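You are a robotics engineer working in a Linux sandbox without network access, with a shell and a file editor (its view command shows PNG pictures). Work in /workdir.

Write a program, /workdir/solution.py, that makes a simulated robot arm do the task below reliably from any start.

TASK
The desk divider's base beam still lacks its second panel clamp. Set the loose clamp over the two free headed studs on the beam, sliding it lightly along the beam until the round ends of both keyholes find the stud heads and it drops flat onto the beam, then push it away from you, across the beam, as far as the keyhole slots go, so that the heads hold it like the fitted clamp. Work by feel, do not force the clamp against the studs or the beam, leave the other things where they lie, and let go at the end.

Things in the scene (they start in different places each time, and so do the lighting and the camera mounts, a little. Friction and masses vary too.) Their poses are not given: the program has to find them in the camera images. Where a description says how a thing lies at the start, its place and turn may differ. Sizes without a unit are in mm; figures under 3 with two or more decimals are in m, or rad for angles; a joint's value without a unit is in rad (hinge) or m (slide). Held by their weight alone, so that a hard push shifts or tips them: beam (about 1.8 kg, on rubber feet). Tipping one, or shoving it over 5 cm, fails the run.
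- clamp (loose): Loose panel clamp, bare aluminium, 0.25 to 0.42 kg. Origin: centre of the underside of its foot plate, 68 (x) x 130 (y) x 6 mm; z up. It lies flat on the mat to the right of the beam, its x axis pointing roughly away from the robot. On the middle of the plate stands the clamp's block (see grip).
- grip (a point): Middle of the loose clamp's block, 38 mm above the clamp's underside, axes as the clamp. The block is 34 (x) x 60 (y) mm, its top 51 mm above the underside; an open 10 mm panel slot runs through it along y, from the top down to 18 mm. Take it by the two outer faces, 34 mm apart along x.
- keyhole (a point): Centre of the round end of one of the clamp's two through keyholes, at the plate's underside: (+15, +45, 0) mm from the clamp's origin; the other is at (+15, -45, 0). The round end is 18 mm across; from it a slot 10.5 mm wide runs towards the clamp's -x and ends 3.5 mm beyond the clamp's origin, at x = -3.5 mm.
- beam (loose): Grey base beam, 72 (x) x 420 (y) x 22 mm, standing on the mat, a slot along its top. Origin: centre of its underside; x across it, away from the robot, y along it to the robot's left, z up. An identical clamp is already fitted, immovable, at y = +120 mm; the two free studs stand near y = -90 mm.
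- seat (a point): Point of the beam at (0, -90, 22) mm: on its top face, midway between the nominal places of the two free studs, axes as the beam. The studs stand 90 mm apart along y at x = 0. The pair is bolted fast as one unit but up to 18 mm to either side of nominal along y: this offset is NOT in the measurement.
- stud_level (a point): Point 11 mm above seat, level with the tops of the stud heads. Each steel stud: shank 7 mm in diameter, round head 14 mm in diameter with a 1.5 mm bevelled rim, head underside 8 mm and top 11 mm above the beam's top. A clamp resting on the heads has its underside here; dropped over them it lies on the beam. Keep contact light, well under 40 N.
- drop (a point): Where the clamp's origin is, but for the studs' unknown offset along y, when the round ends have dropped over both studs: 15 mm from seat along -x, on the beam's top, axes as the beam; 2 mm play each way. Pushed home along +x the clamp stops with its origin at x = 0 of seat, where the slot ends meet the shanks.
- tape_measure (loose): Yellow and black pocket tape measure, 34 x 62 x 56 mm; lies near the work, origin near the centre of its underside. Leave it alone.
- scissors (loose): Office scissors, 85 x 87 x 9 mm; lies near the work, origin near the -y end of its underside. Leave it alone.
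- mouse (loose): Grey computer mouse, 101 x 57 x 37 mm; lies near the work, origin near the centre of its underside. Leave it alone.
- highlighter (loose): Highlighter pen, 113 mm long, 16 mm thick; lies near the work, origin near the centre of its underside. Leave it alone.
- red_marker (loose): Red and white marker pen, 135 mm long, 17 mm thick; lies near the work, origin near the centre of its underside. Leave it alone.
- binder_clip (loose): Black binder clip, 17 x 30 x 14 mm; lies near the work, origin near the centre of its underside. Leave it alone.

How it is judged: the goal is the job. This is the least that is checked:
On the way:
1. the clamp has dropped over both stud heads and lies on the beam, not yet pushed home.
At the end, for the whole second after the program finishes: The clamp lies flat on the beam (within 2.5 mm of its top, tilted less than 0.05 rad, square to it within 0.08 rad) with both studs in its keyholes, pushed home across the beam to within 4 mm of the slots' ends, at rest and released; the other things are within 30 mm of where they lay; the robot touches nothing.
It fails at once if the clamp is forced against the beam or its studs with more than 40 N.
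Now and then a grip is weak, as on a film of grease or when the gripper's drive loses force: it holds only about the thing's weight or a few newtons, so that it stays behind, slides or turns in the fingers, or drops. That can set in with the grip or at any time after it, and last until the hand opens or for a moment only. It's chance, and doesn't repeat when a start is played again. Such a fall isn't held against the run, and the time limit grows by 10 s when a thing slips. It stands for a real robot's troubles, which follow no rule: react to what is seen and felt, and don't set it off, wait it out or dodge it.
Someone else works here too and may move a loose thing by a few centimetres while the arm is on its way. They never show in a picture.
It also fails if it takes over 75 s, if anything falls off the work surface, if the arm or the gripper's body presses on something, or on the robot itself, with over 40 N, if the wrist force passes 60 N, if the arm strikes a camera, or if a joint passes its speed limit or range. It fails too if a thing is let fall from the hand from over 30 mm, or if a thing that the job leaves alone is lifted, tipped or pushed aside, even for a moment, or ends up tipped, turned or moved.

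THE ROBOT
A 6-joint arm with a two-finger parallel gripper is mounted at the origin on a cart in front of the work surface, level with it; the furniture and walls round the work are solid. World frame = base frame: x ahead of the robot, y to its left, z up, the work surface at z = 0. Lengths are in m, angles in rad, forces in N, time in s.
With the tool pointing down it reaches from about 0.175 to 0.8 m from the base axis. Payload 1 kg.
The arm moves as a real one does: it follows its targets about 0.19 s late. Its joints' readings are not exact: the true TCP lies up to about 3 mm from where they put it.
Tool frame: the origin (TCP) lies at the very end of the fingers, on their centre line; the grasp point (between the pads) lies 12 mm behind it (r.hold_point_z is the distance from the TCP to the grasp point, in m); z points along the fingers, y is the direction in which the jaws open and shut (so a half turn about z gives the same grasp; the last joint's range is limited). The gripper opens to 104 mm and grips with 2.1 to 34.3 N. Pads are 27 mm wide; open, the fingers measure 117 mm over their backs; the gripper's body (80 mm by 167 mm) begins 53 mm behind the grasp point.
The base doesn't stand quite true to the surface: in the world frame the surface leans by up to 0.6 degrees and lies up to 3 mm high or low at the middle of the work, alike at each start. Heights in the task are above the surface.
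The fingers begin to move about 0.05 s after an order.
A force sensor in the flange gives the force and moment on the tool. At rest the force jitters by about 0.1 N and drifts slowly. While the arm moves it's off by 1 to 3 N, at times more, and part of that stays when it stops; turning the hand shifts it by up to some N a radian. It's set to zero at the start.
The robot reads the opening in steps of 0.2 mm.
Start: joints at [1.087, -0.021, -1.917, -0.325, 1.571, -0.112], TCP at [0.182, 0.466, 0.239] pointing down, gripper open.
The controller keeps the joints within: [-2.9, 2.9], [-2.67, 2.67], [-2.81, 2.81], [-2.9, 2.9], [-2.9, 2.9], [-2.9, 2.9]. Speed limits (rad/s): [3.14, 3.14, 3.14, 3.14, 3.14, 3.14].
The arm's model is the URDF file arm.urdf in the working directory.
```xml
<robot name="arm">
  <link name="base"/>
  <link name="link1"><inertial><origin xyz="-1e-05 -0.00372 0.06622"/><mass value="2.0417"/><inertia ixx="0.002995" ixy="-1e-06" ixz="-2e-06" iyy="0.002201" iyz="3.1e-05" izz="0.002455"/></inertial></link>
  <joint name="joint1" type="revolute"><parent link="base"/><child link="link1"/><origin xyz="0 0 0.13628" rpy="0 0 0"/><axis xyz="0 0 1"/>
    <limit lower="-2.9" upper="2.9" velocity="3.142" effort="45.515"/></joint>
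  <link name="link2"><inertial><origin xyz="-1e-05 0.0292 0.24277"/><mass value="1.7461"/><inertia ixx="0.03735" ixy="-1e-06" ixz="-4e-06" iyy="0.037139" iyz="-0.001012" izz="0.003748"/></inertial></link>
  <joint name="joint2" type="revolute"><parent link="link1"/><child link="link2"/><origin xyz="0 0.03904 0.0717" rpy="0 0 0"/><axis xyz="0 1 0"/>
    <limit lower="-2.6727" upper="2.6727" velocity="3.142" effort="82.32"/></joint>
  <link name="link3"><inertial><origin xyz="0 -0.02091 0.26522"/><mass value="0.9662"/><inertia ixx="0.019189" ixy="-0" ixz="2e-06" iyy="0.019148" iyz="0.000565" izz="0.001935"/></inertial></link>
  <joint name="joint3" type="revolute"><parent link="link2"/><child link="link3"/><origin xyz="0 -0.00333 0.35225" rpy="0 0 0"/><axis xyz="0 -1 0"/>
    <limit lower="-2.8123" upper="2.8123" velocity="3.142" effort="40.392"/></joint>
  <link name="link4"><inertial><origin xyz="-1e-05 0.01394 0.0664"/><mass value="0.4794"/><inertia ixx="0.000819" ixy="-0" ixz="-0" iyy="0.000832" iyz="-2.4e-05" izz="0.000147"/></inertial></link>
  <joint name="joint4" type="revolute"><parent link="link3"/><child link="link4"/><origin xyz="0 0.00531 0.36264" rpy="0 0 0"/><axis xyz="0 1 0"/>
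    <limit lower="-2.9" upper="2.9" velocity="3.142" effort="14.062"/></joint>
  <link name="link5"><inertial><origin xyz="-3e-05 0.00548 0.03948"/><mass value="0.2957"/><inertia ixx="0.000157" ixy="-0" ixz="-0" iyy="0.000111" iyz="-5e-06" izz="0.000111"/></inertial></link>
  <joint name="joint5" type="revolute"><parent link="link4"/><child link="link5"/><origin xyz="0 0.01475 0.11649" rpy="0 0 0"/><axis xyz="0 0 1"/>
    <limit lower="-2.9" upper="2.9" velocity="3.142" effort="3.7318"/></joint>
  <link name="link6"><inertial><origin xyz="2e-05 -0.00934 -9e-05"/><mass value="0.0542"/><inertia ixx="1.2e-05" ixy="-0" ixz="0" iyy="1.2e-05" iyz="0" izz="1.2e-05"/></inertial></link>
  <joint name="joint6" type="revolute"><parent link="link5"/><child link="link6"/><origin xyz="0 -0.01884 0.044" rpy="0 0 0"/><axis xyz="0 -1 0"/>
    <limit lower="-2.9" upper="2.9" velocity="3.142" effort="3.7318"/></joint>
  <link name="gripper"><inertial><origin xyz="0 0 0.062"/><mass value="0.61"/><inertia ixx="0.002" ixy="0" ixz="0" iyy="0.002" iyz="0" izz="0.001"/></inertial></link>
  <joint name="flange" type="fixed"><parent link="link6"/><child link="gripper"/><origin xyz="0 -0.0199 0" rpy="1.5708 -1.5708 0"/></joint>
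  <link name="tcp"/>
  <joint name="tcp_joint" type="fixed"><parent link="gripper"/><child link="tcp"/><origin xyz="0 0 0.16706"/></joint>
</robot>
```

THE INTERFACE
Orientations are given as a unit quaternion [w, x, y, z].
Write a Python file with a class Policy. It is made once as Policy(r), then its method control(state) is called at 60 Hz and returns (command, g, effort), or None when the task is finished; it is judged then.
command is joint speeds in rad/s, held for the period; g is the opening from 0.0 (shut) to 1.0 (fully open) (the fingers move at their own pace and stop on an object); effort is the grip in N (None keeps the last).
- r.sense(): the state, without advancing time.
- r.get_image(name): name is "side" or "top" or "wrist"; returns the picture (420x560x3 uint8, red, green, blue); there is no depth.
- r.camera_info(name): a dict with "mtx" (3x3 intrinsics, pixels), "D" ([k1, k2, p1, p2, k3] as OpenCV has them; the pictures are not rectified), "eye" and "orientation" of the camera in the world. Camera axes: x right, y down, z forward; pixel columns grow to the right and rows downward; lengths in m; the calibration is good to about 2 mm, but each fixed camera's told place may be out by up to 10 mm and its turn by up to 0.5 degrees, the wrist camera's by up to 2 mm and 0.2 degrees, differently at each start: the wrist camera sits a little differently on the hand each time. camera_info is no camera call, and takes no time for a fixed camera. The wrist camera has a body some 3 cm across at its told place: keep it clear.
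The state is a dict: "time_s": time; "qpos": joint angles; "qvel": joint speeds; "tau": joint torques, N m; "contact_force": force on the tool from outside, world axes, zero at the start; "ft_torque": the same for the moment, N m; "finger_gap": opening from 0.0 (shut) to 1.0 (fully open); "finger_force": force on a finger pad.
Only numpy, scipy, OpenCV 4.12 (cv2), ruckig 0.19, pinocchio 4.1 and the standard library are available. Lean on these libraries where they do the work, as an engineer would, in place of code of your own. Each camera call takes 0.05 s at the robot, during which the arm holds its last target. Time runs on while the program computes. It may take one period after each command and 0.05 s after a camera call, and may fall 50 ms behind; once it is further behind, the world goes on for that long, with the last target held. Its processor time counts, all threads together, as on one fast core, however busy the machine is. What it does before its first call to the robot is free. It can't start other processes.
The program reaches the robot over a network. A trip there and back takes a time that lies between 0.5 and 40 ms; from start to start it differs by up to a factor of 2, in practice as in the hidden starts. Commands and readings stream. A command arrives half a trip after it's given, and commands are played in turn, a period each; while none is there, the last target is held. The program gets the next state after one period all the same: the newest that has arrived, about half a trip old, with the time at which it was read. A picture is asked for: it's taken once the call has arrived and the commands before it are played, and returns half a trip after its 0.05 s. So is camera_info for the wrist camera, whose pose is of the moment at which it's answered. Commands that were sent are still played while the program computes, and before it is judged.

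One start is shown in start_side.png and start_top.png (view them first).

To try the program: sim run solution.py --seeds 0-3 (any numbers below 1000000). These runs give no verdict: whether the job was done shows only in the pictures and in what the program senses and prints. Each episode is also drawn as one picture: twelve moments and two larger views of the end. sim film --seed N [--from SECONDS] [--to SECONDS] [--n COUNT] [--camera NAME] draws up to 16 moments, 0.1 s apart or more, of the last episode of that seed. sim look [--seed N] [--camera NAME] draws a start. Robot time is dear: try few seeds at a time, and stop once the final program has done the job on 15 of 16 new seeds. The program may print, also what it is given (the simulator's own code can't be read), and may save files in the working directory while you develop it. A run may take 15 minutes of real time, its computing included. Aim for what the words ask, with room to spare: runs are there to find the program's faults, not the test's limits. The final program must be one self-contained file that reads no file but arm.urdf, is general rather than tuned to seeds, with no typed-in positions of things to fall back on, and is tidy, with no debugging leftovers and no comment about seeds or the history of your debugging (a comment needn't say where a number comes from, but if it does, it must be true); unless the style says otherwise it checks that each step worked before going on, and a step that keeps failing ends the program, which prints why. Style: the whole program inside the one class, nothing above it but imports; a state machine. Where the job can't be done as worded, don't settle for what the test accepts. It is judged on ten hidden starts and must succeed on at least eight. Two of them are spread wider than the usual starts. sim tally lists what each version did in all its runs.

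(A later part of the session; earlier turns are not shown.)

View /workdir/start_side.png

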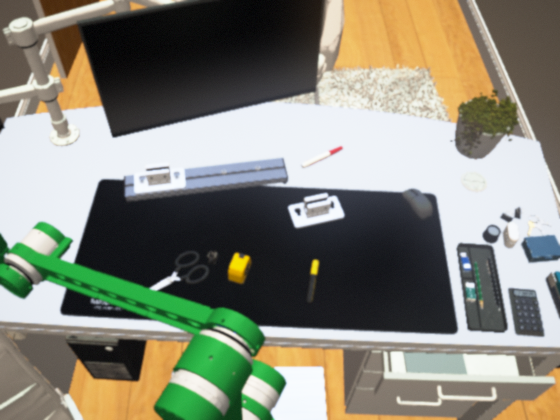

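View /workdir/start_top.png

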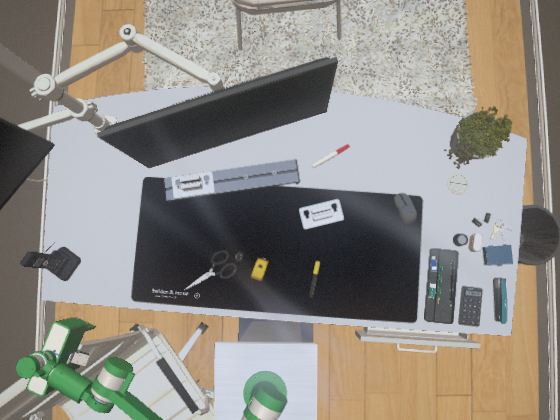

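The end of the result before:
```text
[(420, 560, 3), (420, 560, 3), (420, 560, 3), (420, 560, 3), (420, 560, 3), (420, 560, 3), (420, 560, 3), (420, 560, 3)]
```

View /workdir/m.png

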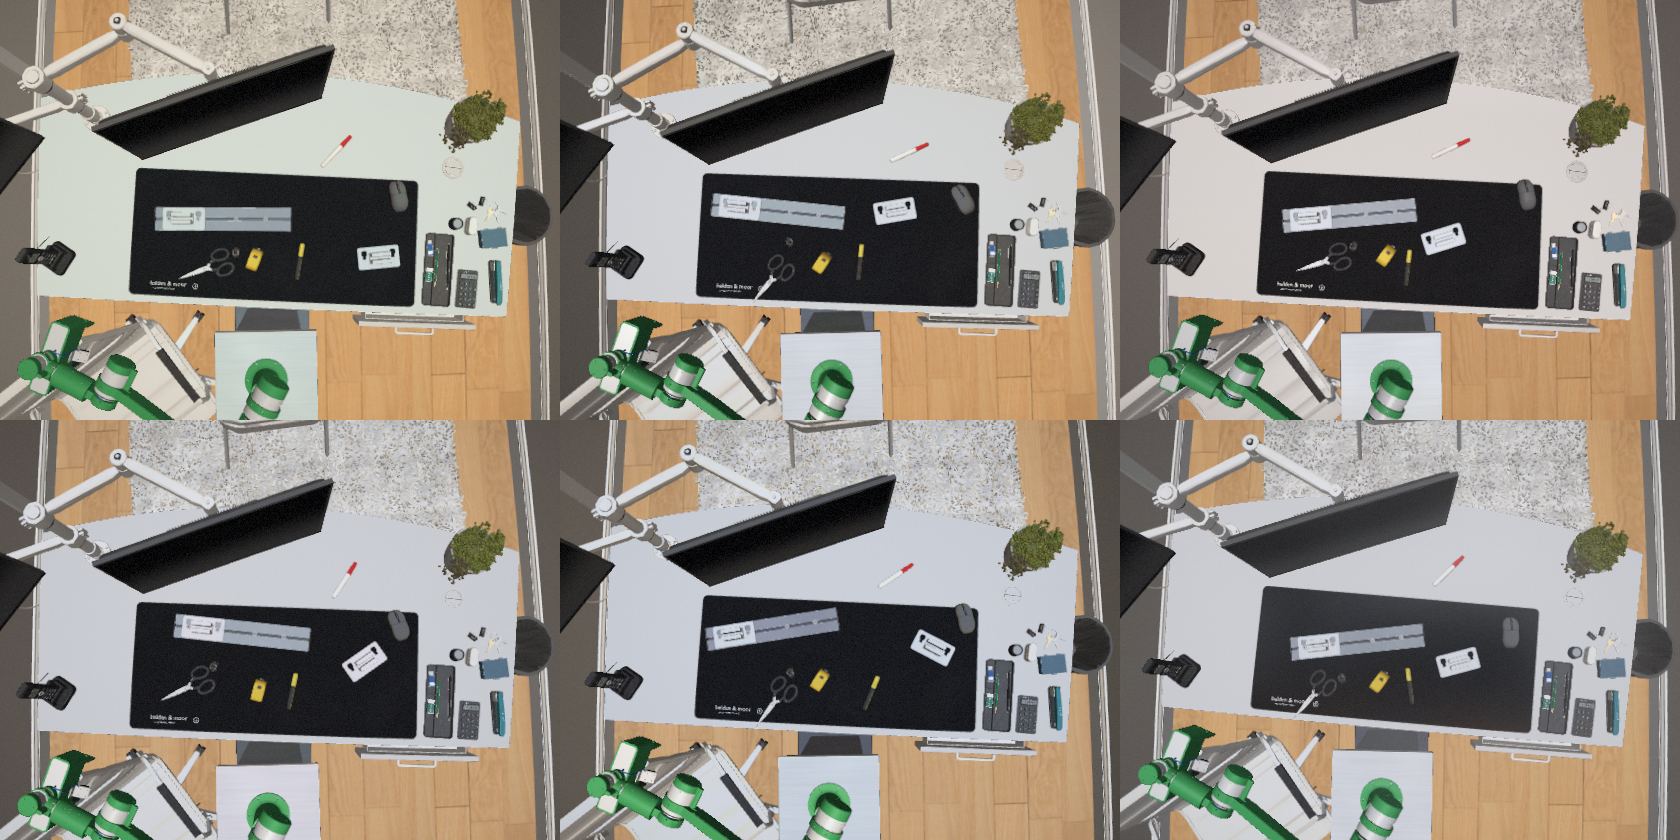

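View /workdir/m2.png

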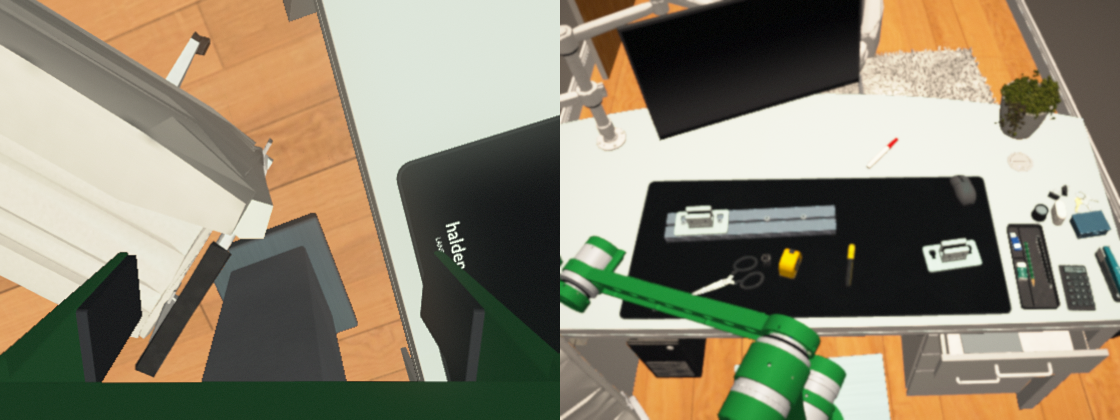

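```bash
cd /workdir; mkdir -p dev; cat > dev/info.py <<'E'
import numpy as np, cv2, pinocchio as pin
class Policy:
    def __init__(s,r):
        s.r=r
        np.set_printoptions(precision=4,suppress=True)
        for n in ('top','side','wrist'): print(n,r.camera_info(n))
        st=r.sense(); print(st, r.hold_point_z, [a for a in dir(r) if not a.startswith('_')])
        m=pin.buildModelFromUrdf('arm.urdf'); d=m.createData()
        pin.framesForwardKinematics(m,d,np.array(st['qpos'])); T=d.oMf[m.getFrameId('tcp')]
        print(T)
        c=r.camera_info('wrist'); w,x,y,z=c['orientation']
        print(T.inverse()*pin.SE3(pin.Quaternion(w,x,y,z).matrix(),np.array(c['eye'])))
    def control(s,st): return None
E
sim run dev/info.py --seeds 0
```

```text
seed 0: ran (1.34 s)
  peaks (forces smoothed over 0.04 s; joint_speed as a share of its limit): {'wrist_N': 0.01, 'joint_speed': 0.0}
  printed:
    top {'mtx': array([[434.2546,   0.    , 287.0067],
           [  0.    , 434.2546, 215.074 ],
           [  0.    ,   0.    ,   1.    ]]), 'D': array([-0.0685,  0.    ,  0.    ,  0.    ,  0.    ]), 'eye': array([ 0.4483, -0.0468,  1.3656]), 'orientation': array([ 0.0235, -0.7067,  0.7067, -0.0252])}
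    side {'mtx': array([[540.9681,   0.    , 274.0994],
           [  0.    , 540.9681, 205.9059],
           [  0.    ,   0.    ,   1.    ]]), 'D': array([-0.0761,  0.    ,  0.    ,  0.    ,  0.    ]), 'eye': array([-0.2645, -0.0361,  1.111 ]), 'orientation': array([ 0.2164, -0.6461,  0.697 , -0.2234])}
    wrist {'mtx': array([[434.3533,   0.    , 283.2322],
           [  0.    , 434.3533, 204.1441],
           [  0.    ,   0.    ,   1.    ]]), 'D': array([0.0105, 0.    , 0.    , 0.    , 0.    ]), 'eye': array([0.2055, 0.5313, 0.3848]), 'orientation': array([ 0.1321,  0.9741, -0.1819, -0.0255])}
    {'time_s': 0.0167, 'qpos': array([ 1.0893, -0.0206, -1.9166, -0.3201,  1.5725, -0.1118]), 'qvel': array([-0.0003, -0.0004,  0.0013,  0.0003,  0.0009, -0.0013]), 'tau': array([ -0.0555, -10.5366,  10.1549,  -1.85  ,  -0.0094,  -0.0004]), 'contact_force': array([0.1879, 0.0616, 0.0333]), 'ft_torque': array([ 0.0023, -0.0036,  0.0127]), 'finger_force': 0.0, 'finger_gap': 1.0} 0.0115 ['PlanningError', 'camera_info', 'get_image', 'hold_point_z', 'sense']
      R =
       0.361309    0.932438 -0.00385021
       0.932433   -0.361322 -0.00377336
    -0.00490959 -0.00222672   -0.999985
      p = 0.179889 0.465435 0.237675
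    
      R =
     0.000198432    -0.965085    -0.261938
               1  5.04574e-05  0.000571647
    -0.000538471    -0.261938     0.965084
      p =    0.0699296 -0.000213525    -0.147514
1 run
```

```bash
cd /workdir; mkdir -p data; cat > dev/grab.py <<'E'
import numpy as np, pickle, os
class Policy:
    def __init__(s,r):
        d={n:(r.get_image(n),r.camera_info(n)) for n in ('top','side')}
        k=len([f for f in os.listdir('data') if f.startswith('fix')])
        name='data/fix_%08d.pkl'%(int(abs(d['top'][1]['eye'][0])*1e8))
        pickle.dump(d,open(name,'wb')); print(name, d['top'][1]['eye'])
    def control(s,st): return None
E
sim run dev/grab.py --seeds 0-15 | grep -v peaks; ls data
```

```text
seed 0: ran (1.44 s)
  printed:
    data/fix_44834357.pkl [ 0.44834357 -0.04683859  1.36564796]
seed 1: ran (1.45 s)
  printed:
    data/fix_44312728.pkl [ 0.44312729 -0.05602786  1.35802944]
seed 2: ran (1.44 s)
  printed:
    data/fix_43310416.pkl [ 0.43310417 -0.06542775  1.3914382 ]
seed 3: ran (1.47 s)
  printed:
    data/fix_44785354.pkl [ 0.44785355 -0.06561158  1.38542369]
seed 4: ran (1.46 s)
  printed:
    data/fix_44580082.pkl [ 0.44580083 -0.05741661  1.35279328]
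seed 5: ran (1.44 s)
  printed:
    data/fix_42063978.pkl [ 0.42063978 -0.05853893  1.38551928]
seed 6: ran (1.47 s)
  printed:
    data/fix_42676073.pkl [ 0.42676073 -0.07546845  1.38557786]
seed 7: ran (1.44 s)
  printed:
    data/fix_44282437.pkl [ 0.44282438 -0.04791758  1.35465568]
seed 8: ran (1.47 s)
  printed:
    data/fix_42076644.pkl [ 0.42076644 -0.05372672  1.38055657]
seed 9: ran (1.47 s)
  printed:
    data/fix_42000465.pkl [ 0.42000465 -0.06123009  1.38630266]
seed 10: ran (1.45 s)
  printed:
    data/fix_43491399.pkl [ 0.43491399 -0.06501594  1.38926944]
seed 11: ran (1.45 s)
  printed:
    data/fix_42054790.pkl [ 0.4205479  -0.06050141  1.35773737]
seed 12: ran (1.47 s)
  printed:
    data/fix_42501749.pkl [ 0.4250175  -0.06663425  1.38723282]
seed 13: ran (1.44 s)
  printed:
    data/fix_44654580.pkl [ 0.4465458  -0.07229556  1.36773684]
seed 14: ran (1.45 s)
  printed:
    data/fix_42097304.pkl [ 0.42097305 -0.05964309  1.3582159 ]
seed 15: ran (1.46 s)
  printed:
    data/fix_42777047.pkl [ 0.42777048 -0.0759715   1.35832539]
16 run
fix_42000465.pkl
fix_42054790.pkl
fix_42063978.pkl
fix_42076644.pkl
fix_42097304.pkl
fix_42501749.pkl
fix_42676073.pkl
fix_42777047.pkl
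fix_43310416.pkl
fix_43491399.pkl
fix_44282437.pkl
fix_44312728.pkl
fix_44580082.pkl
fix_44654580.pkl
fix_44785354.pkl
fix_44834357.pkl
```

```bash
cd /workdir; i=0; for n in 44834357 44312728 43310416 44785354 44580082 42063978 42676073 44282437 42076644 42000465 43491399 42054790 42501749 44654580 42097304 42777047; do mv data/fix_$n.pkl data/fix$i.pkl; i=$((i+1)); done
cat > dev/ortho.py <<'E'
import numpy as np, cv2, pickle
from scipy.spatial.transform import Rotation as Ro
def ortho(img,c,z,res=0.002,X=(0.15,0.85),Y=(-0.55,0.5)):
    xs=np.arange(X[1],X[0],-res); ys=np.arange(Y[1],Y[0],-res)
    P=np.stack(list(np.meshgrid(xs,ys,indexing='ij'))+[np.full((len(xs),len(ys)),z)],-1)
    w,x,y,zz=c['orientation']; R=Ro.from_quat([x,y,zz,w]).as_matrix()
    p=(P-c['eye'])@R; u=p[...,:2]/p[...,2:]; u=u*(1+c['D'][0]*(u**2).sum(-1,keepdims=True))
    u=(u*c['mtx'][0,0]+c['mtx'][:2,2]).astype('f4')
    return cv2.remap(img,u[...,0],u[...,1],cv2.INTER_CUBIC)
if __name__=='__main__':
    o=[ortho(*pickle.load(open(f'data/fix{i}.pkl','rb'))['top'],0.01) for i in range(16)]
    cv2.imwrite('m.png',np.vstack([np.hstack(o[4*i:4*i+4]) for i in range(4)])[...,::-1])
    d=pickle.load(open(f'data/fix0.pkl','rb'))
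    print([d[n][1] for n in d])
E
python3 dev/ortho.py
```

View /workdir/m.png

```text
[{'mtx': array([[434.25460914,   0.        , 287.00673857],
       [  0.        , 434.25460914, 215.07403167],
       [  0.        ,   0.        ,   1.        ]]), 'D': array([-0.06851009,  0.        ,  0.        ,  0.        ,  0.        ]), 'eye': array([ 0.44834357, -0.04683859,  1.36564796]), 'orientation': array([ 0.0235111 , -0.70666193,  0.70671086, -0.02521723])}, {'mtx': array([[540.96807999,   0.        , 274.09936222],
       [  0.        , 540.96807999, 205.9059002 ],
       [  0.        ,   0.        ,   1.        ]]), 'D': array([-0.07611998,  0.        ,  0.        ,  0.        ,  0.        ]), 'eye': array([-0.264543  , -0.03606419,  1.11103193]), 'orientation': array([ 0.21642921, -0.64612965,  0.69697733, -0.22337744])}]
```

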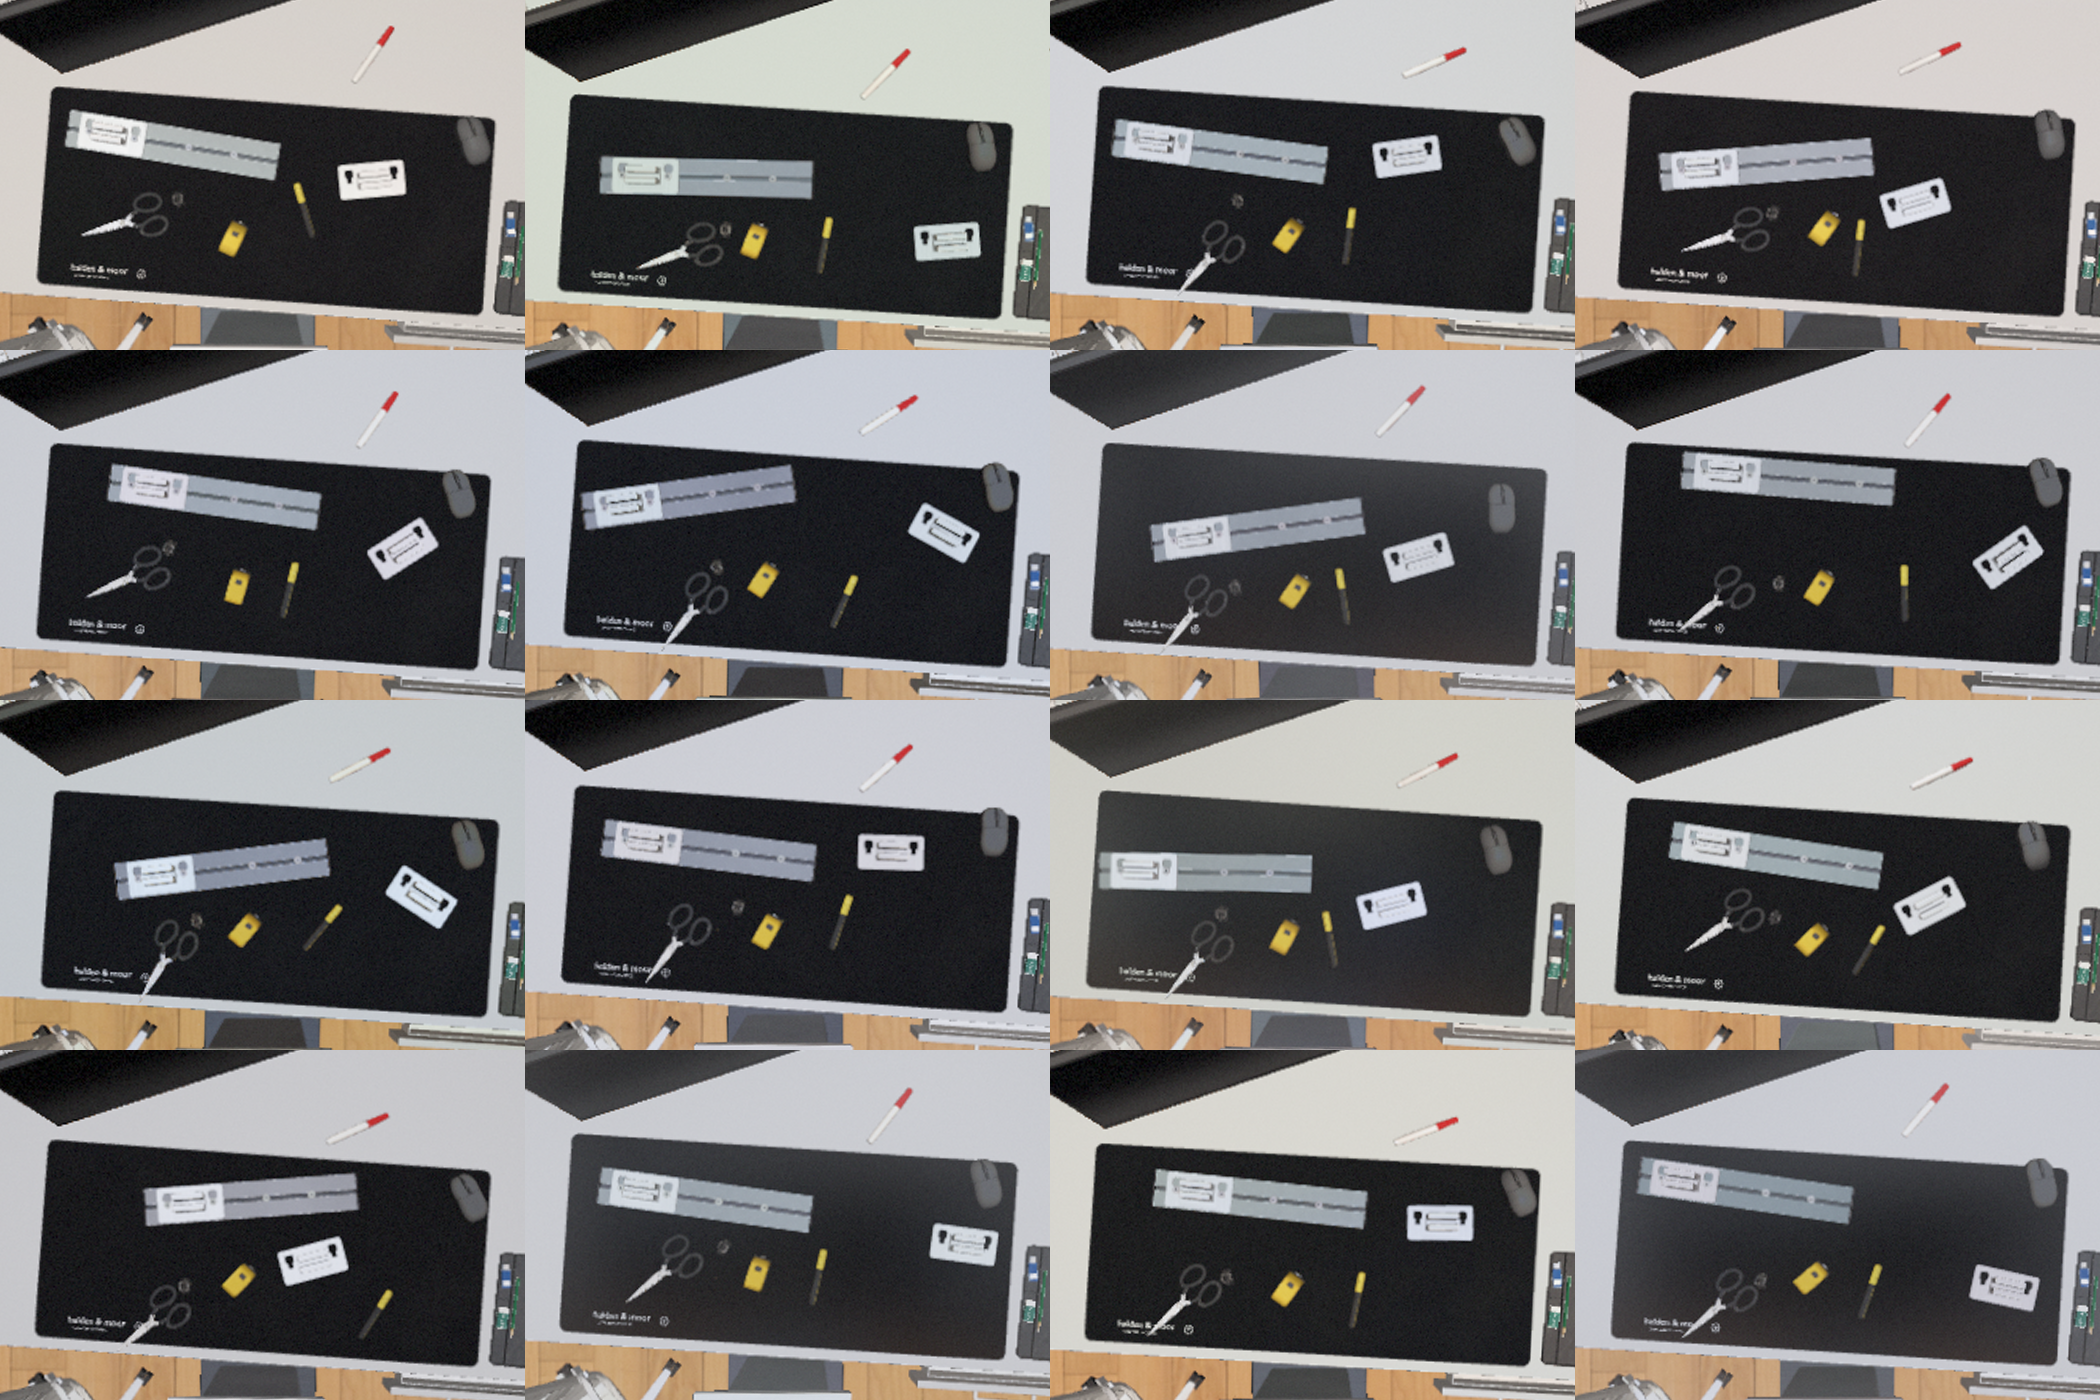

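```bash
cd /workdir; cat > dev/tri.py <<'E'
import numpy as np, cv2, pickle
from scipy.spatial.transform import Rotation as Ro
d=pickle.load(open('data/fix1.pkl','rb'))
def ray(n,uv):
    c=d[n][1]; w,x,y,z=c['orientation']; R=Ro.from_quat([x,y,z,w]).as_matrix()
    u=cv2.undistortPoints(np.array([[uv]],float),c['mtx'],c['D'])[0,0]; v=R@[*u,1]; return c['eye'],v/np.linalg.norm(v)
def tri(a,b):
    A=0;B=0
    for e,v in (ray('top',a),ray('side',b)):
        M=np.eye(3)-np.outer(v,v);A=A+M;B=B+M@e
    return np.linalg.solve(A,B).round(3)
print(tri((143,158),(100,137)),tri((321,97),(300,83)),tri((93,130),(60,30)))
import pinocchio as pin
m=pin.buildModelFromUrdf('arm.urdf'); D=m.createData()
pin.framesForwardKinematics(m,D,np.array([0,-0.021,-1.917,-0.325,1.571,0]))
for f,T in zip(m.frames,D.oMf): print(f.name,T.translation.round(3))
print(T.rotation.round(2))
E
python3 dev/tri.py
```

```text
[0.662 0.326 0.17 ] [ 0.831 -0.176  0.146] [0.666 0.327 0.481]
universe [0. 0. 0.]
base [0. 0. 0.]
joint1 [0.    0.    0.136]
link1 [0.    0.    0.136]
joint2 [0.    0.039 0.208]
link2 [0.    0.039 0.208]
joint3 [-0.007  0.036  0.56 ]
link3 [-0.007  0.036  0.56 ]
joint4 [0.336 0.041 0.444]
link4 [0.336 0.041 0.444]
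joint5 [0.453 0.056 0.444]
link5 [0.453 0.056 0.444]
joint6 [0.497 0.056 0.425]
link6 [0.497 0.056 0.425]
flange [0.497 0.056 0.406]
gripper [0.497 0.056 0.406]
tcp_joint [0.497 0.056 0.238]
tcp [0.497 0.056 0.238]
[[ 1. -0. -0.]
 [-0. -1.  0.]
 [-0. -0. -1.]]
```

```bash
cd /workdir; cat > dev/coarse.py <<'E'
import numpy as np, cv2, pickle,time
from ortho import ortho
def rect(hx,hy,cx=0,cy=0): return [np.array([[cx-hx,cy-hy],[cx+hx,cy-hy],[cx+hx,cy+hy],[cx-hx,cy+hy],[cx-hx,cy-hy]])]
def samp(lines,step):
    P=[];T=[]
    for l in lines:
        for a,b in zip(l[:-1],l[1:]):
            n=max(1,int(np.linalg.norm(b-a)/step))
            for t in (np.arange(n)+.5)/n: P.append(a+t*(b-a)); T.append(np.arctan2(*(b-a)[::-1]))
    return np.array(P),np.array(T)
BEAM=samp(rect(.036,.21)+[np.array([[s*.005,-.21],[s*.005,.055]]) for s in (-1,1)]+[np.array([[-.034,y],[.034,y]]) for y in (.055,.185)],.002)
CL=samp(rect(.034,.065),.002)
def match(img,c,z,model,yaws,res=.003,X=(.15,.85),Y=(-.6,.6),ex=None):
    o=ortho(img,c,z,res,X,Y)[::-1,::-1]
    g=cv2.GaussianBlur(o.astype('f4').mean(2),(0,0),.8)
    G=cv2.Sobel(g,cv2.CV_32F,0,1)/8+1j*cv2.Sobel(g,cv2.CV_32F,1,0)/8
    m=np.abs(G); F=G*G/(m*m+5**2)
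    F=np.dstack([F.real,F.imag]).astype('f4')
    P,T=model; h=int(np.linalg.norm(P,axis=1).max()/res)+2
    best=[]
    for a in yaws:
        Q=P@np.array([[np.cos(a),np.sin(a)],[-np.sin(a),np.cos(a)]])
        K=np.zeros((2*h+1,2*h+1,2),'f4'); ij=np.round(Q/res).astype(int)+h
        np.add.at(K,(ij[:,0],ij[:,1]),-np.c_[np.cos(2*(T+a)),np.sin(2*(T+a))]/len(P))
        S=sum(cv2.filter2D(np.ascontiguousarray(F[...,k]),-1,K[...,k],borderType=cv2.BORDER_CONSTANT) for k in (0,1))
        S=S.copy()
        if ex is not None: cv2.circle(S,(int((ex[1]-Y[0])/res),int((ex[0]-X[0])/res)),int(.06/res),0,-1)
        i,j=np.unravel_index(S.argmax(),S.shape); best.append((S[i,j],X[0]+(i+1)*res,Y[0]+(j+1)*res,a))
    return np.array(max(best))
if __name__=='__main__':
  np.set_printoptions(precision=3,suppress=True)
  for i in range(17):
    img,c=pickle.load(open(f'data/fix{i%16}.pkl','rb'))['top']
    if i==16: img=cv2.imread('start_top.png')[...,::-1].copy()
    t=time.time()
    b=match(img,c,.022,BEAM,np.arange(-.5,.5,.02))
    k=match(img,c,.006,CL,np.arange(-1.3,1.3,.06),ex=b[1:3]+.12*np.array([-np.sin(b[3]),np.cos(b[3])]))
    k2=match(img,c,.006,CL,np.arange(-1.3,1.3,.06),ex=k[1:3])
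    print(i,b,k,k2,round(time.time()-t,2))
E
python3 dev/coarse.py
```

```text
0 [ 0.838  0.561  0.156 -0.16 ] [ 0.924  0.492 -0.243  0.08 ] [ 0.888  0.582  0.279 -0.16 ] 1.75
1 [ 0.851  0.498  0.138 -0.02 ] [ 0.922  0.369 -0.345  0.08 ] [ 0.888  0.501  0.261 -0.04 ] 1.79
2 [ 0.854  0.549  0.159 -0.14 ] [ 0.919  0.54  -0.213  0.14 ] [ 0.877  0.567  0.285 -0.16 ] 1.84
3 [0.846 0.522 0.117 0.08 ] [ 0.909  0.447 -0.18   0.26 ] [0.886 0.516 0.243 0.08 ] 1.89
4 [ 0.865  0.558  0.072 -0.14 ] [ 0.923  0.456 -0.306  0.56 ] [ 0.873  0.576  0.195 -0.16 ] 1.43
5 [0.812 0.558 0.171 0.14 ] [ 0.91   0.486 -0.339 -0.52 ] [0.894 0.543 0.297 0.14 ] 1.73
6 [0.826 0.492 0.084 0.14 ] [ 0.91   0.438 -0.237  0.26 ] [0.879 0.477 0.207 0.14 ] 1.3
7 [ 0.844  0.594  0.075 -0.08 ] [ 0.92   0.438 -0.366  0.62 ] [ 0.888  0.606  0.198 -0.1  ] 1.31
8 [0.829 0.513 0.057 0.12 ] [ 0.923  0.459 -0.342 -0.58 ] [0.893 0.501 0.18  0.14 ] 1.32
9 [ 0.829  0.552  0.132 -0.12 ] [ 0.914  0.549 -0.231 -0.04 ] [ 0.885  0.567  0.255 -0.1  ] 1.33
10 [ 0.841  0.507  0.189 -0.02 ] [ 0.912  0.441 -0.183  0.26 ] [ 0.884  0.51   0.315 -0.04 ] 1.42
11 [ 0.835  0.54   0.099 -0.14 ] [ 0.909  0.441 -0.207  0.5  ] [ 0.889  0.561  0.222 -0.16 ] 1.71
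12 [0.842 0.552 0.    0.08 ] [ 0.916  0.432 -0.126  0.26 ] [0.892 0.546 0.12  0.08 ] 1.6
13 [ 0.835  0.552  0.141 -0.14 ] [ 0.917  0.462 -0.378 -0.16 ] [ 0.888  0.57   0.264 -0.16 ] 1.67
14 [ 0.846  0.555  0.081 -0.1  ] [ 0.912  0.507 -0.279  0.02 ] [ 0.883  0.57   0.204 -0.1  ] 1.42
15 [ 0.816  0.57   0.159 -0.14 ] [ 0.929  0.378 -0.36  -0.22 ] [ 0.881  0.591  0.282 -0.16 ] 1.79
16 [0.732 0.654 0.126 0.14 ] [ 0.909  0.549 -0.156  0.26 ] [0.666 0.642 0.249 0.14 ] 1.54
```

```bash
cd /workdir; cat > dev/explore.py <<'E'
import sys; sys.path.insert(0,'dev')
import numpy as np, cv2, pickle, pinocchio as pin
from ruckig import Ruckig, InputParameter, Trajectory
from coarse import *
def pose(p,yaw): return pin.SE3(pin.rpy.rpyToMatrix(np.pi,0,yaw-np.pi/2),np.array(p,float))
class Policy:
    def __init__(s,r):
        s.r=r; s.m=pin.buildModelFromUrdf('arm.urdf'); s.d=s.m.createData(); s.f=s.m.getFrameId('tcp')
        s.st=r.sense(); s.q=np.array(s.st['qpos']); s.T=s.fk(s.q); s.g=1.; s.log=[]; s.ims=[]; s.gen=s.run()
    def fk(s,q):
        pin.framesForwardKinematics(s.m,s.d,q); return s.d.oMf[s.f].copy()
    def go(s,T):
        q=s.q.copy()
        for _ in range(3):
            e=pin.log6(s.fk(q).actInv(T)).vector
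            q+=np.linalg.solve(pin.computeFrameJacobian(s.m,s.d,q,s.f),e)
        v=(q-s.q)*60; s.q=q; s.T=T; return v
    def move(s,T,v=.35):
        A=s.T; dp=T.translation-A.translation; w=pin.log3(T.rotation@A.rotation.T)
        L=max(np.linalg.norm(dp),np.linalg.norm(w)*.25,1e-6)
        i=InputParameter(1); i.current_position=[0];i.target_position=[L];i.max_velocity=[v];i.max_acceleration=[.8];i.max_jerk=[4.]
        tr=Trajectory(1); Ruckig(1).calculate(i,tr)
        for k in range(1,int(tr.duration*60)+2):
            u=tr.at_time(min(k/60,tr.duration))[0][0]/L
            yield s.go(pin.SE3(pin.exp3(w*u)@A.rotation,A.translation+u*dp))
    def wait(s,t):
        for _ in range(int(t*60)): yield np.zeros(6)
    def snap(s,n):
        s.ims.append((n,s.r.get_image('wrist'),s.r.camera_info('wrist'),s.r.sense(),s.r.get_image('top'),s.r.get_image('side')))
    def run(s):
        img,c=s.r.get_image('top'),s.r.camera_info('top')
        b=match(img,c,.022,BEAM,np.arange(-.3,.3,.03))
        k=match(img,c,.006,CL,np.arange(-.8,.8,.08),ex=b[1:3]+.12*np.array([-np.sin(b[3]),np.cos(b[3])]))
        print(b,k,s.r.sense()['time_s'])
        ey=np.array([-np.sin(b[3]),np.cos(b[3])]); ex=np.array([ey[1],-ey[0]])
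        yield from s.move(pose([*(b[1:3]-.105*ey-.04*ex),.12],b[3])); yield from s.wait(.8); s.snap('beam')
        ey=np.array([-np.sin(k[3]),np.cos(k[3])])
        yield from s.move(pose([*k[1:3],.12],k[3])); yield from s.wait(.8); s.snap('clamp')
        yield from s.move(pose([*k[1:3],.07],k[3])); yield from s.wait(.8); s.snap('clamp2')
        name='data/ex_%d.pkl'%(c['eye'][0]*1e8); print(name)
        pickle.dump((b,k,s.ims,s.log),open(name,'wb'))
    def control(s,st):
        s.st=st; v=next(s.gen,None)
        s.log.append((st,s.q.copy()))
        return None if v is None else (v,s.g,None)
E
sim run dev/explore.py --seeds 0,6,15 || sim run dev/explore.py --seeds 0-1
```

```text
seed 0: ran (9.86 s, 0.38 s of it while the program computed)
  peaks (forces smoothed over 0.04 s; joint_speed as a share of its limit): {'wrist_N': 1.05, 'joint_speed': 0.3}
  printed:
    [ 0.83686042  0.561       0.156      -0.15      ] [ 0.92404389  0.492      -0.243       0.08      ] 0.4417
    data/ex_44834357.pkl
seed 6: ran (9.41 s, 0.23 s of it while the program computed)
  peaks (forces smoothed over 0.04 s; joint_speed as a share of its limit): {'wrist_N': 0.93, 'joint_speed': 0.27}
  printed:
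    [0.81041503 0.495      0.084      0.12      ] [ 0.89896667  0.438      -0.237       0.24      ] 0.2917
    data/ex_42676073.pkl
seed 15: ran (10.21 s, 0.21 s of it while the program computed)
  peaks (forces smoothed over 0.04 s; joint_speed as a share of its limit): {'wrist_N': 1.07, 'joint_speed': 0.3}
  printed:
    [ 0.80786592  0.57        0.159      -0.15      ] [ 0.9127683  0.378     -0.36      -0.24     ] 0.275
    data/ex_42777047.pkl
seed 0 drawn, picture: /workdir/pics/film_20_0.png
seed 6 drawn, picture: /workdir/pics/film_20_6.png
seed 15 drawn, picture: /workdir/pics/film_20_15.png
3 run
```

```bash
cd /workdir; python3 -c "
import pickle,cv2,numpy as np,glob,pinocchio as pin
np.set_printoptions(precision=2,suppress=True,linewidth=200)
R=[]
m=pin.buildModelFromUrdf('arm.urdf');d=m.createData();f=m.getFrameId('tcp')
def fk(q): pin.framesForwardKinematics(m,d,q); return d.oMf[f].copy()
for n in sorted(glob.glob('data/ex_*')):
  b,k,ims,log=pickle.load(open(n,'rb')); R.append(np.hstack([i[1] for i in ims]))
  for i in ims:
    c=i[2]; w,x,y,z=c['orientation']; X=fk(i[3]['qpos']).actInv(pin.SE3(pin.Quaternion(w,x,y,z).matrix(),c['eye'])); print(X.translation*1e3,pin.log3(X.rotation)*1e3,c['mtx'][0],c['D'])
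cv2.imwrite('m.png',np.vstack(R)[...,::-1])
for st,q in log[::10]: print(round(st['time_s'],2),fk(q).translation*1e3,(fk(st['qpos']).translation-fk(q).translation)*1e3,(st['qpos']-q)*1e3,st['contact_force'])
"
```

View /workdir/m.png

View /workdir/pics/film_20_0.png

```text
[  69.93   -0.21 -147.5 ] [-208.51 -207.62 1560.63] [434.35   0.   283.23] [0.01 0.   0.   0.   0.  ]
[  69.93   -0.21 -147.51] [-208.5  -207.63 1560.64] [434.35   0.   283.23] [0.01 0.   0.   0.   0.  ]
[  69.94   -0.21 -147.5 ] [-208.51 -207.64 1560.64] [434.35   0.   283.23] [0.01 0.   0.   0.   0.  ]
[  69.93   -0.21 -147.49] [-208.53 -207.62 1560.61] [434.35   0.   283.23] [0.01 0.   0.   0.   0.  ]
[  69.93   -0.21 -147.51] [-208.49 -207.61 1560.63] [434.35   0.   283.23] [0.01 0.   0.   0.   0.  ]
[  69.92   -0.21 -147.49] [-208.55 -207.64 1560.61] [434.35   0.   283.23] [0.01 0.   0.   0.   0.  ]
[  69.93   -0.21 -147.5 ] [-208.51 -207.62 1560.63] [434.35   0.   283.23] [0.01 0.   0.   0.   0.  ]
[  69.93   -0.22 -147.5 ] [-208.49 -207.63 1560.63] [434.35   0.   283.23] [0.01 0.   0.   0.   0.  ]
[  69.93   -0.21 -147.5 ] [-208.51 -207.63 1560.64] [434.35   0.   283.23] [0.01 0.   0.   0.   0.  ]
0.0 [179.9  465.44 237.69] [-0.  0.  0.] [ 0.    0.    0.    0.   -0.   -0.01] [0. 0. 0.]
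0.61 [181.73 463.15 237.03] [-1.83  2.29  0.71] [  5.43   3.52   5.46   1.89  -0.01 -10.98] [0.13 0.09 0.28]
0.78 [191.64 450.76 233.45] [-9.28 13.9   5.7 ] [ 30.38  18.95  32.17   7.37  -0.5  -60.97] [-1.09  0.58  0.5 ]
0.94 [211.32 426.16 226.34] [-20.55  28.29   9.52] [  67.45   38.08   61.17   17.67   -0.96 -128.68] [-0.33 -0.73 -0.56]
1.11 [236.82 394.29 217.13] [-28.98  39.37  12.76] [  99.77   45.78   76.62   25.54   -1.07 -175.87] [ 2.02  0.52 -0.1 ]
1.27 [262.84 361.77 207.73] [-31.37  42.88  13.78] [ 114.43   38.66   72.37   28.62   -1.22 -187.02] [ 2.87 -1.36  0.15]
1.44 [288.86 329.25 198.33] [-31.74  43.56  13.99] [ 121.17   25.17   61.02   30.8    -1.19 -185.74] [ 5.44 -4.33 -0.32]
1.61 [314.89 296.72 188.94] [-31.77  43.59  14.  ] [ 124.76    9.03   47.73   33.7    -1.32 -182.85] [ 6.8  -2.83  1.2 ]
1.77 [340.91 264.2  179.54] [-31.4   43.03  13.98] [ 125.92   -8.53   33.62   37.17   -4.34 -180.41] [ 7.05 -5.46 -0.39]
1.94 [366.93 231.67 170.14] [-31.43  43.02  15.01] [ 124.76  -28.82   19.01   40.46   -4.11 -179.58] [ 9.65 -9.42 -0.33]
2.11 [392.95 199.15 160.74] [-31.51  42.87  15.14] [ 121.29  -46.6     3.77   42.81   -4.14 -182.63] [  7.54 -11.28   0.55]
2.27 [418.97 166.62 151.34] [-31.84  42.65  14.87] [ 115.91  -62.56  -12.58   42.97   -4.08 -187.75] [  8.11 -12.87   1.01]
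2.44 [445.   134.1  141.94] [-33.12  42.21  13.55] [ 109.11  -76.03  -31.08   41.2    -4.06 -195.44] [  5.54 -14.5   -1.2 ]
2.61 [470.75 101.91 132.64] [-33.    41.84  13.62] [ 100.59  -86.24  -46.14   36.31   -4.01 -201.93] [  3.72 -17.97  -0.46]
2.77 [491.71  75.71 125.07] [-28.42  35.67  12.05] [  79.93  -81.1   -51.45   25.82   -4.03 -178.96] [  3.19 -17.97  -1.97]
2.94 [503.09  61.5  120.97] [-17.75  20.24   8.21] [  43.5   -55.21  -38.59   12.65   -3.76 -116.31] [  1.37 -18.35  -0.12]
3.11 [505.74  58.18 120.01] [-6.72  5.31  3.98] [ 12.72 -23.96 -17.31   2.53  -4.93 -44.75] [ -0.14 -18.6    0.04]
3.27 [505.76  58.16 120.  ] [-0.95 -1.25  1.86] [-0.88 -7.21 -5.02 -2.67 -3.89 -9.43] [ -1.61 -19.55   0.31]
3.44 [505.76  58.16 120.  ] [ 0.63 -1.73  1.16] [-2.37 -2.08 -1.33 -4.32 -2.61 -1.19] [ -2.02 -19.58   0.21]
3.61 [505.76  58.16 120.  ] [ 1.03 -1.64  0.95] [-2.39 -0.66 -0.36 -4.81 -2.13  0.18] [ -2.43 -19.5   -0.04]
3.77 [505.76  58.16 120.  ] [ 1.14 -1.59  0.87] [-2.39 -0.21 -0.09 -4.99 -1.89  0.26] [ -2.27 -19.61   0.1 ]
3.94 [505.76  58.16 120.  ] [ 1.18 -1.57  0.85] [-2.38 -0.08 -0.02 -5.06 -1.77  0.26] [ -2.28 -19.51  -0.15]
4.35 [505.66  55.91 120.  ] [1.31 0.7  0.85] [ 2.05  0.88  1.14 -4.9  -1.68  6.42] [ -2.19 -19.82   0.38]
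4.52 [504.84  38.07 120.  ] [ 2.18 18.42  0.89] [37.21  7.09  8.75 -3.72 -1.67 48.96] [ -2.15 -19.64  -0.1 ]
4.68 [503.02  -1.83 120.  ] [ 3.97 44.74  0.83] [ 88.73  11.87  14.29  -2.99   1.51 117.83] [ -2.01 -20.55   0.76]
4.85 [500.47 -57.66 120.  ] [ 5.48 66.78  0.82] [132.61   2.94   3.42  -4.9    1.48 181.94] [ -0.87 -20.16  -0.65]
5.02 [ 497.8  -115.93  120.  ] [ 5.96 74.91  0.83] [145.83 -17.18 -21.16  -9.4    1.2  202.82] [  0.07 -20.3   -0.2 ]
5.18 [ 495.2 -173.   120. ] [ 5.67 74.89  1.04] [140.51 -38.56 -48.09 -15.73  -1.98 196.89] [ -0.38 -21.48  -1.06]
5.35 [ 493.19 -216.92  120.  ] [ 4.75 61.36  1.14] [108.99 -45.58 -58.22 -18.96  -2.13 155.41] [  0.55 -19.16   1.41]
5.52 [ 492.18 -238.97  120.  ] [ 2.37 34.78  1.2 ] [ 59.26 -32.94 -42.83 -16.34  -2.91  92.04] [ -0.8  -20.74   1.55]
5.68 [ 492. -243.  120.] [ 0.41 10.22  1.15] [ 17.54 -13.2  -17.2  -10.42  -3.01  29.72] [  1.26 -19.11   1.07]
5.85 [ 492. -243.  120.] [-0.1   0.35  0.98] [ 1.3  -3.43 -4.38 -6.68 -2.27  5.65] [  0.79 -19.31  -0.15]
6.02 [ 492. -243.  120.] [ 0.12 -1.37  0.89] [-1.31 -0.89 -1.1  -5.59 -1.83  0.47] [  0.66 -18.79   0.06]
6.18 [ 492. -243.  120.] [ 0.25 -1.62  0.87] [-1.62 -0.28 -0.29 -5.29 -1.71 -0.23] [  0.62 -19.02   0.06]
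6.35 [ 492. -243.  120.] [ 0.26 -1.75  0.87] [-1.81 -0.11 -0.06 -5.2  -1.68 -0.23] [  0.79 -18.85   0.2 ]
6.52 [ 492. -243.  120.] [ 0.24 -1.82  0.87] [-1.96 -0.06  0.01 -5.14 -1.67 -0.25] [  0.72 -19.08  -0.09]
6.92 [ 492.   -243.    115.89] [ 0.21 -1.88  4.9 ] [-2.08 -7.57  4.05  6.54 -1.66 -0.24] [  0.58 -18.66  -0.07]
7.09 [ 492.   -243.     97.49] [ 1.34 -2.6  21.09] [ -2.09 -36.85  19.67  48.05  -1.65  -0.15] [  0.18 -18.91   0.99]
7.26 [ 492.   -243.     77.05] [ 1.01 -2.38 26.7 ] [ -2.07 -51.75  20.97  65.8   -1.65  -0.07] [  0.44 -19.03   0.23]
7.42 [ 492.  -243.    70.1] [ 0.48 -2.05 14.39] [ -2.08 -28.59  10.16  34.17  -1.67  -0.08] [  0.02 -19.09   0.24]
7.59 [ 492. -243.   70.] [ 0.23 -1.9   4.03] [-2.08 -6.91  2.56  5.05 -1.67 -0.01] [  0.82 -19.39   0.11]
7.76 [ 492. -243.   70.] [ 0.38 -1.99  1.69] [-2.08 -1.5   0.85 -3.22 -1.68 -0.02] [  0.87 -19.07   0.35]
7.92 [ 492. -243.   70.] [ 0.34 -1.97  1.17] [-2.08 -0.44  0.36 -4.84 -1.67  0.06] [  0.88 -19.16   0.67]
8.09 [ 492. -243.   70.] [ 0.28 -1.93  0.99] [-2.1  -0.17  0.17 -5.11 -1.66  0.05] [  0.91 -19.11   0.59]
8.26 [ 492. -243.   70.] [ 0.24 -1.91  0.91] [-2.09 -0.08  0.08 -5.14 -1.67  0.07] [  1.38 -19.32   0.63]
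```

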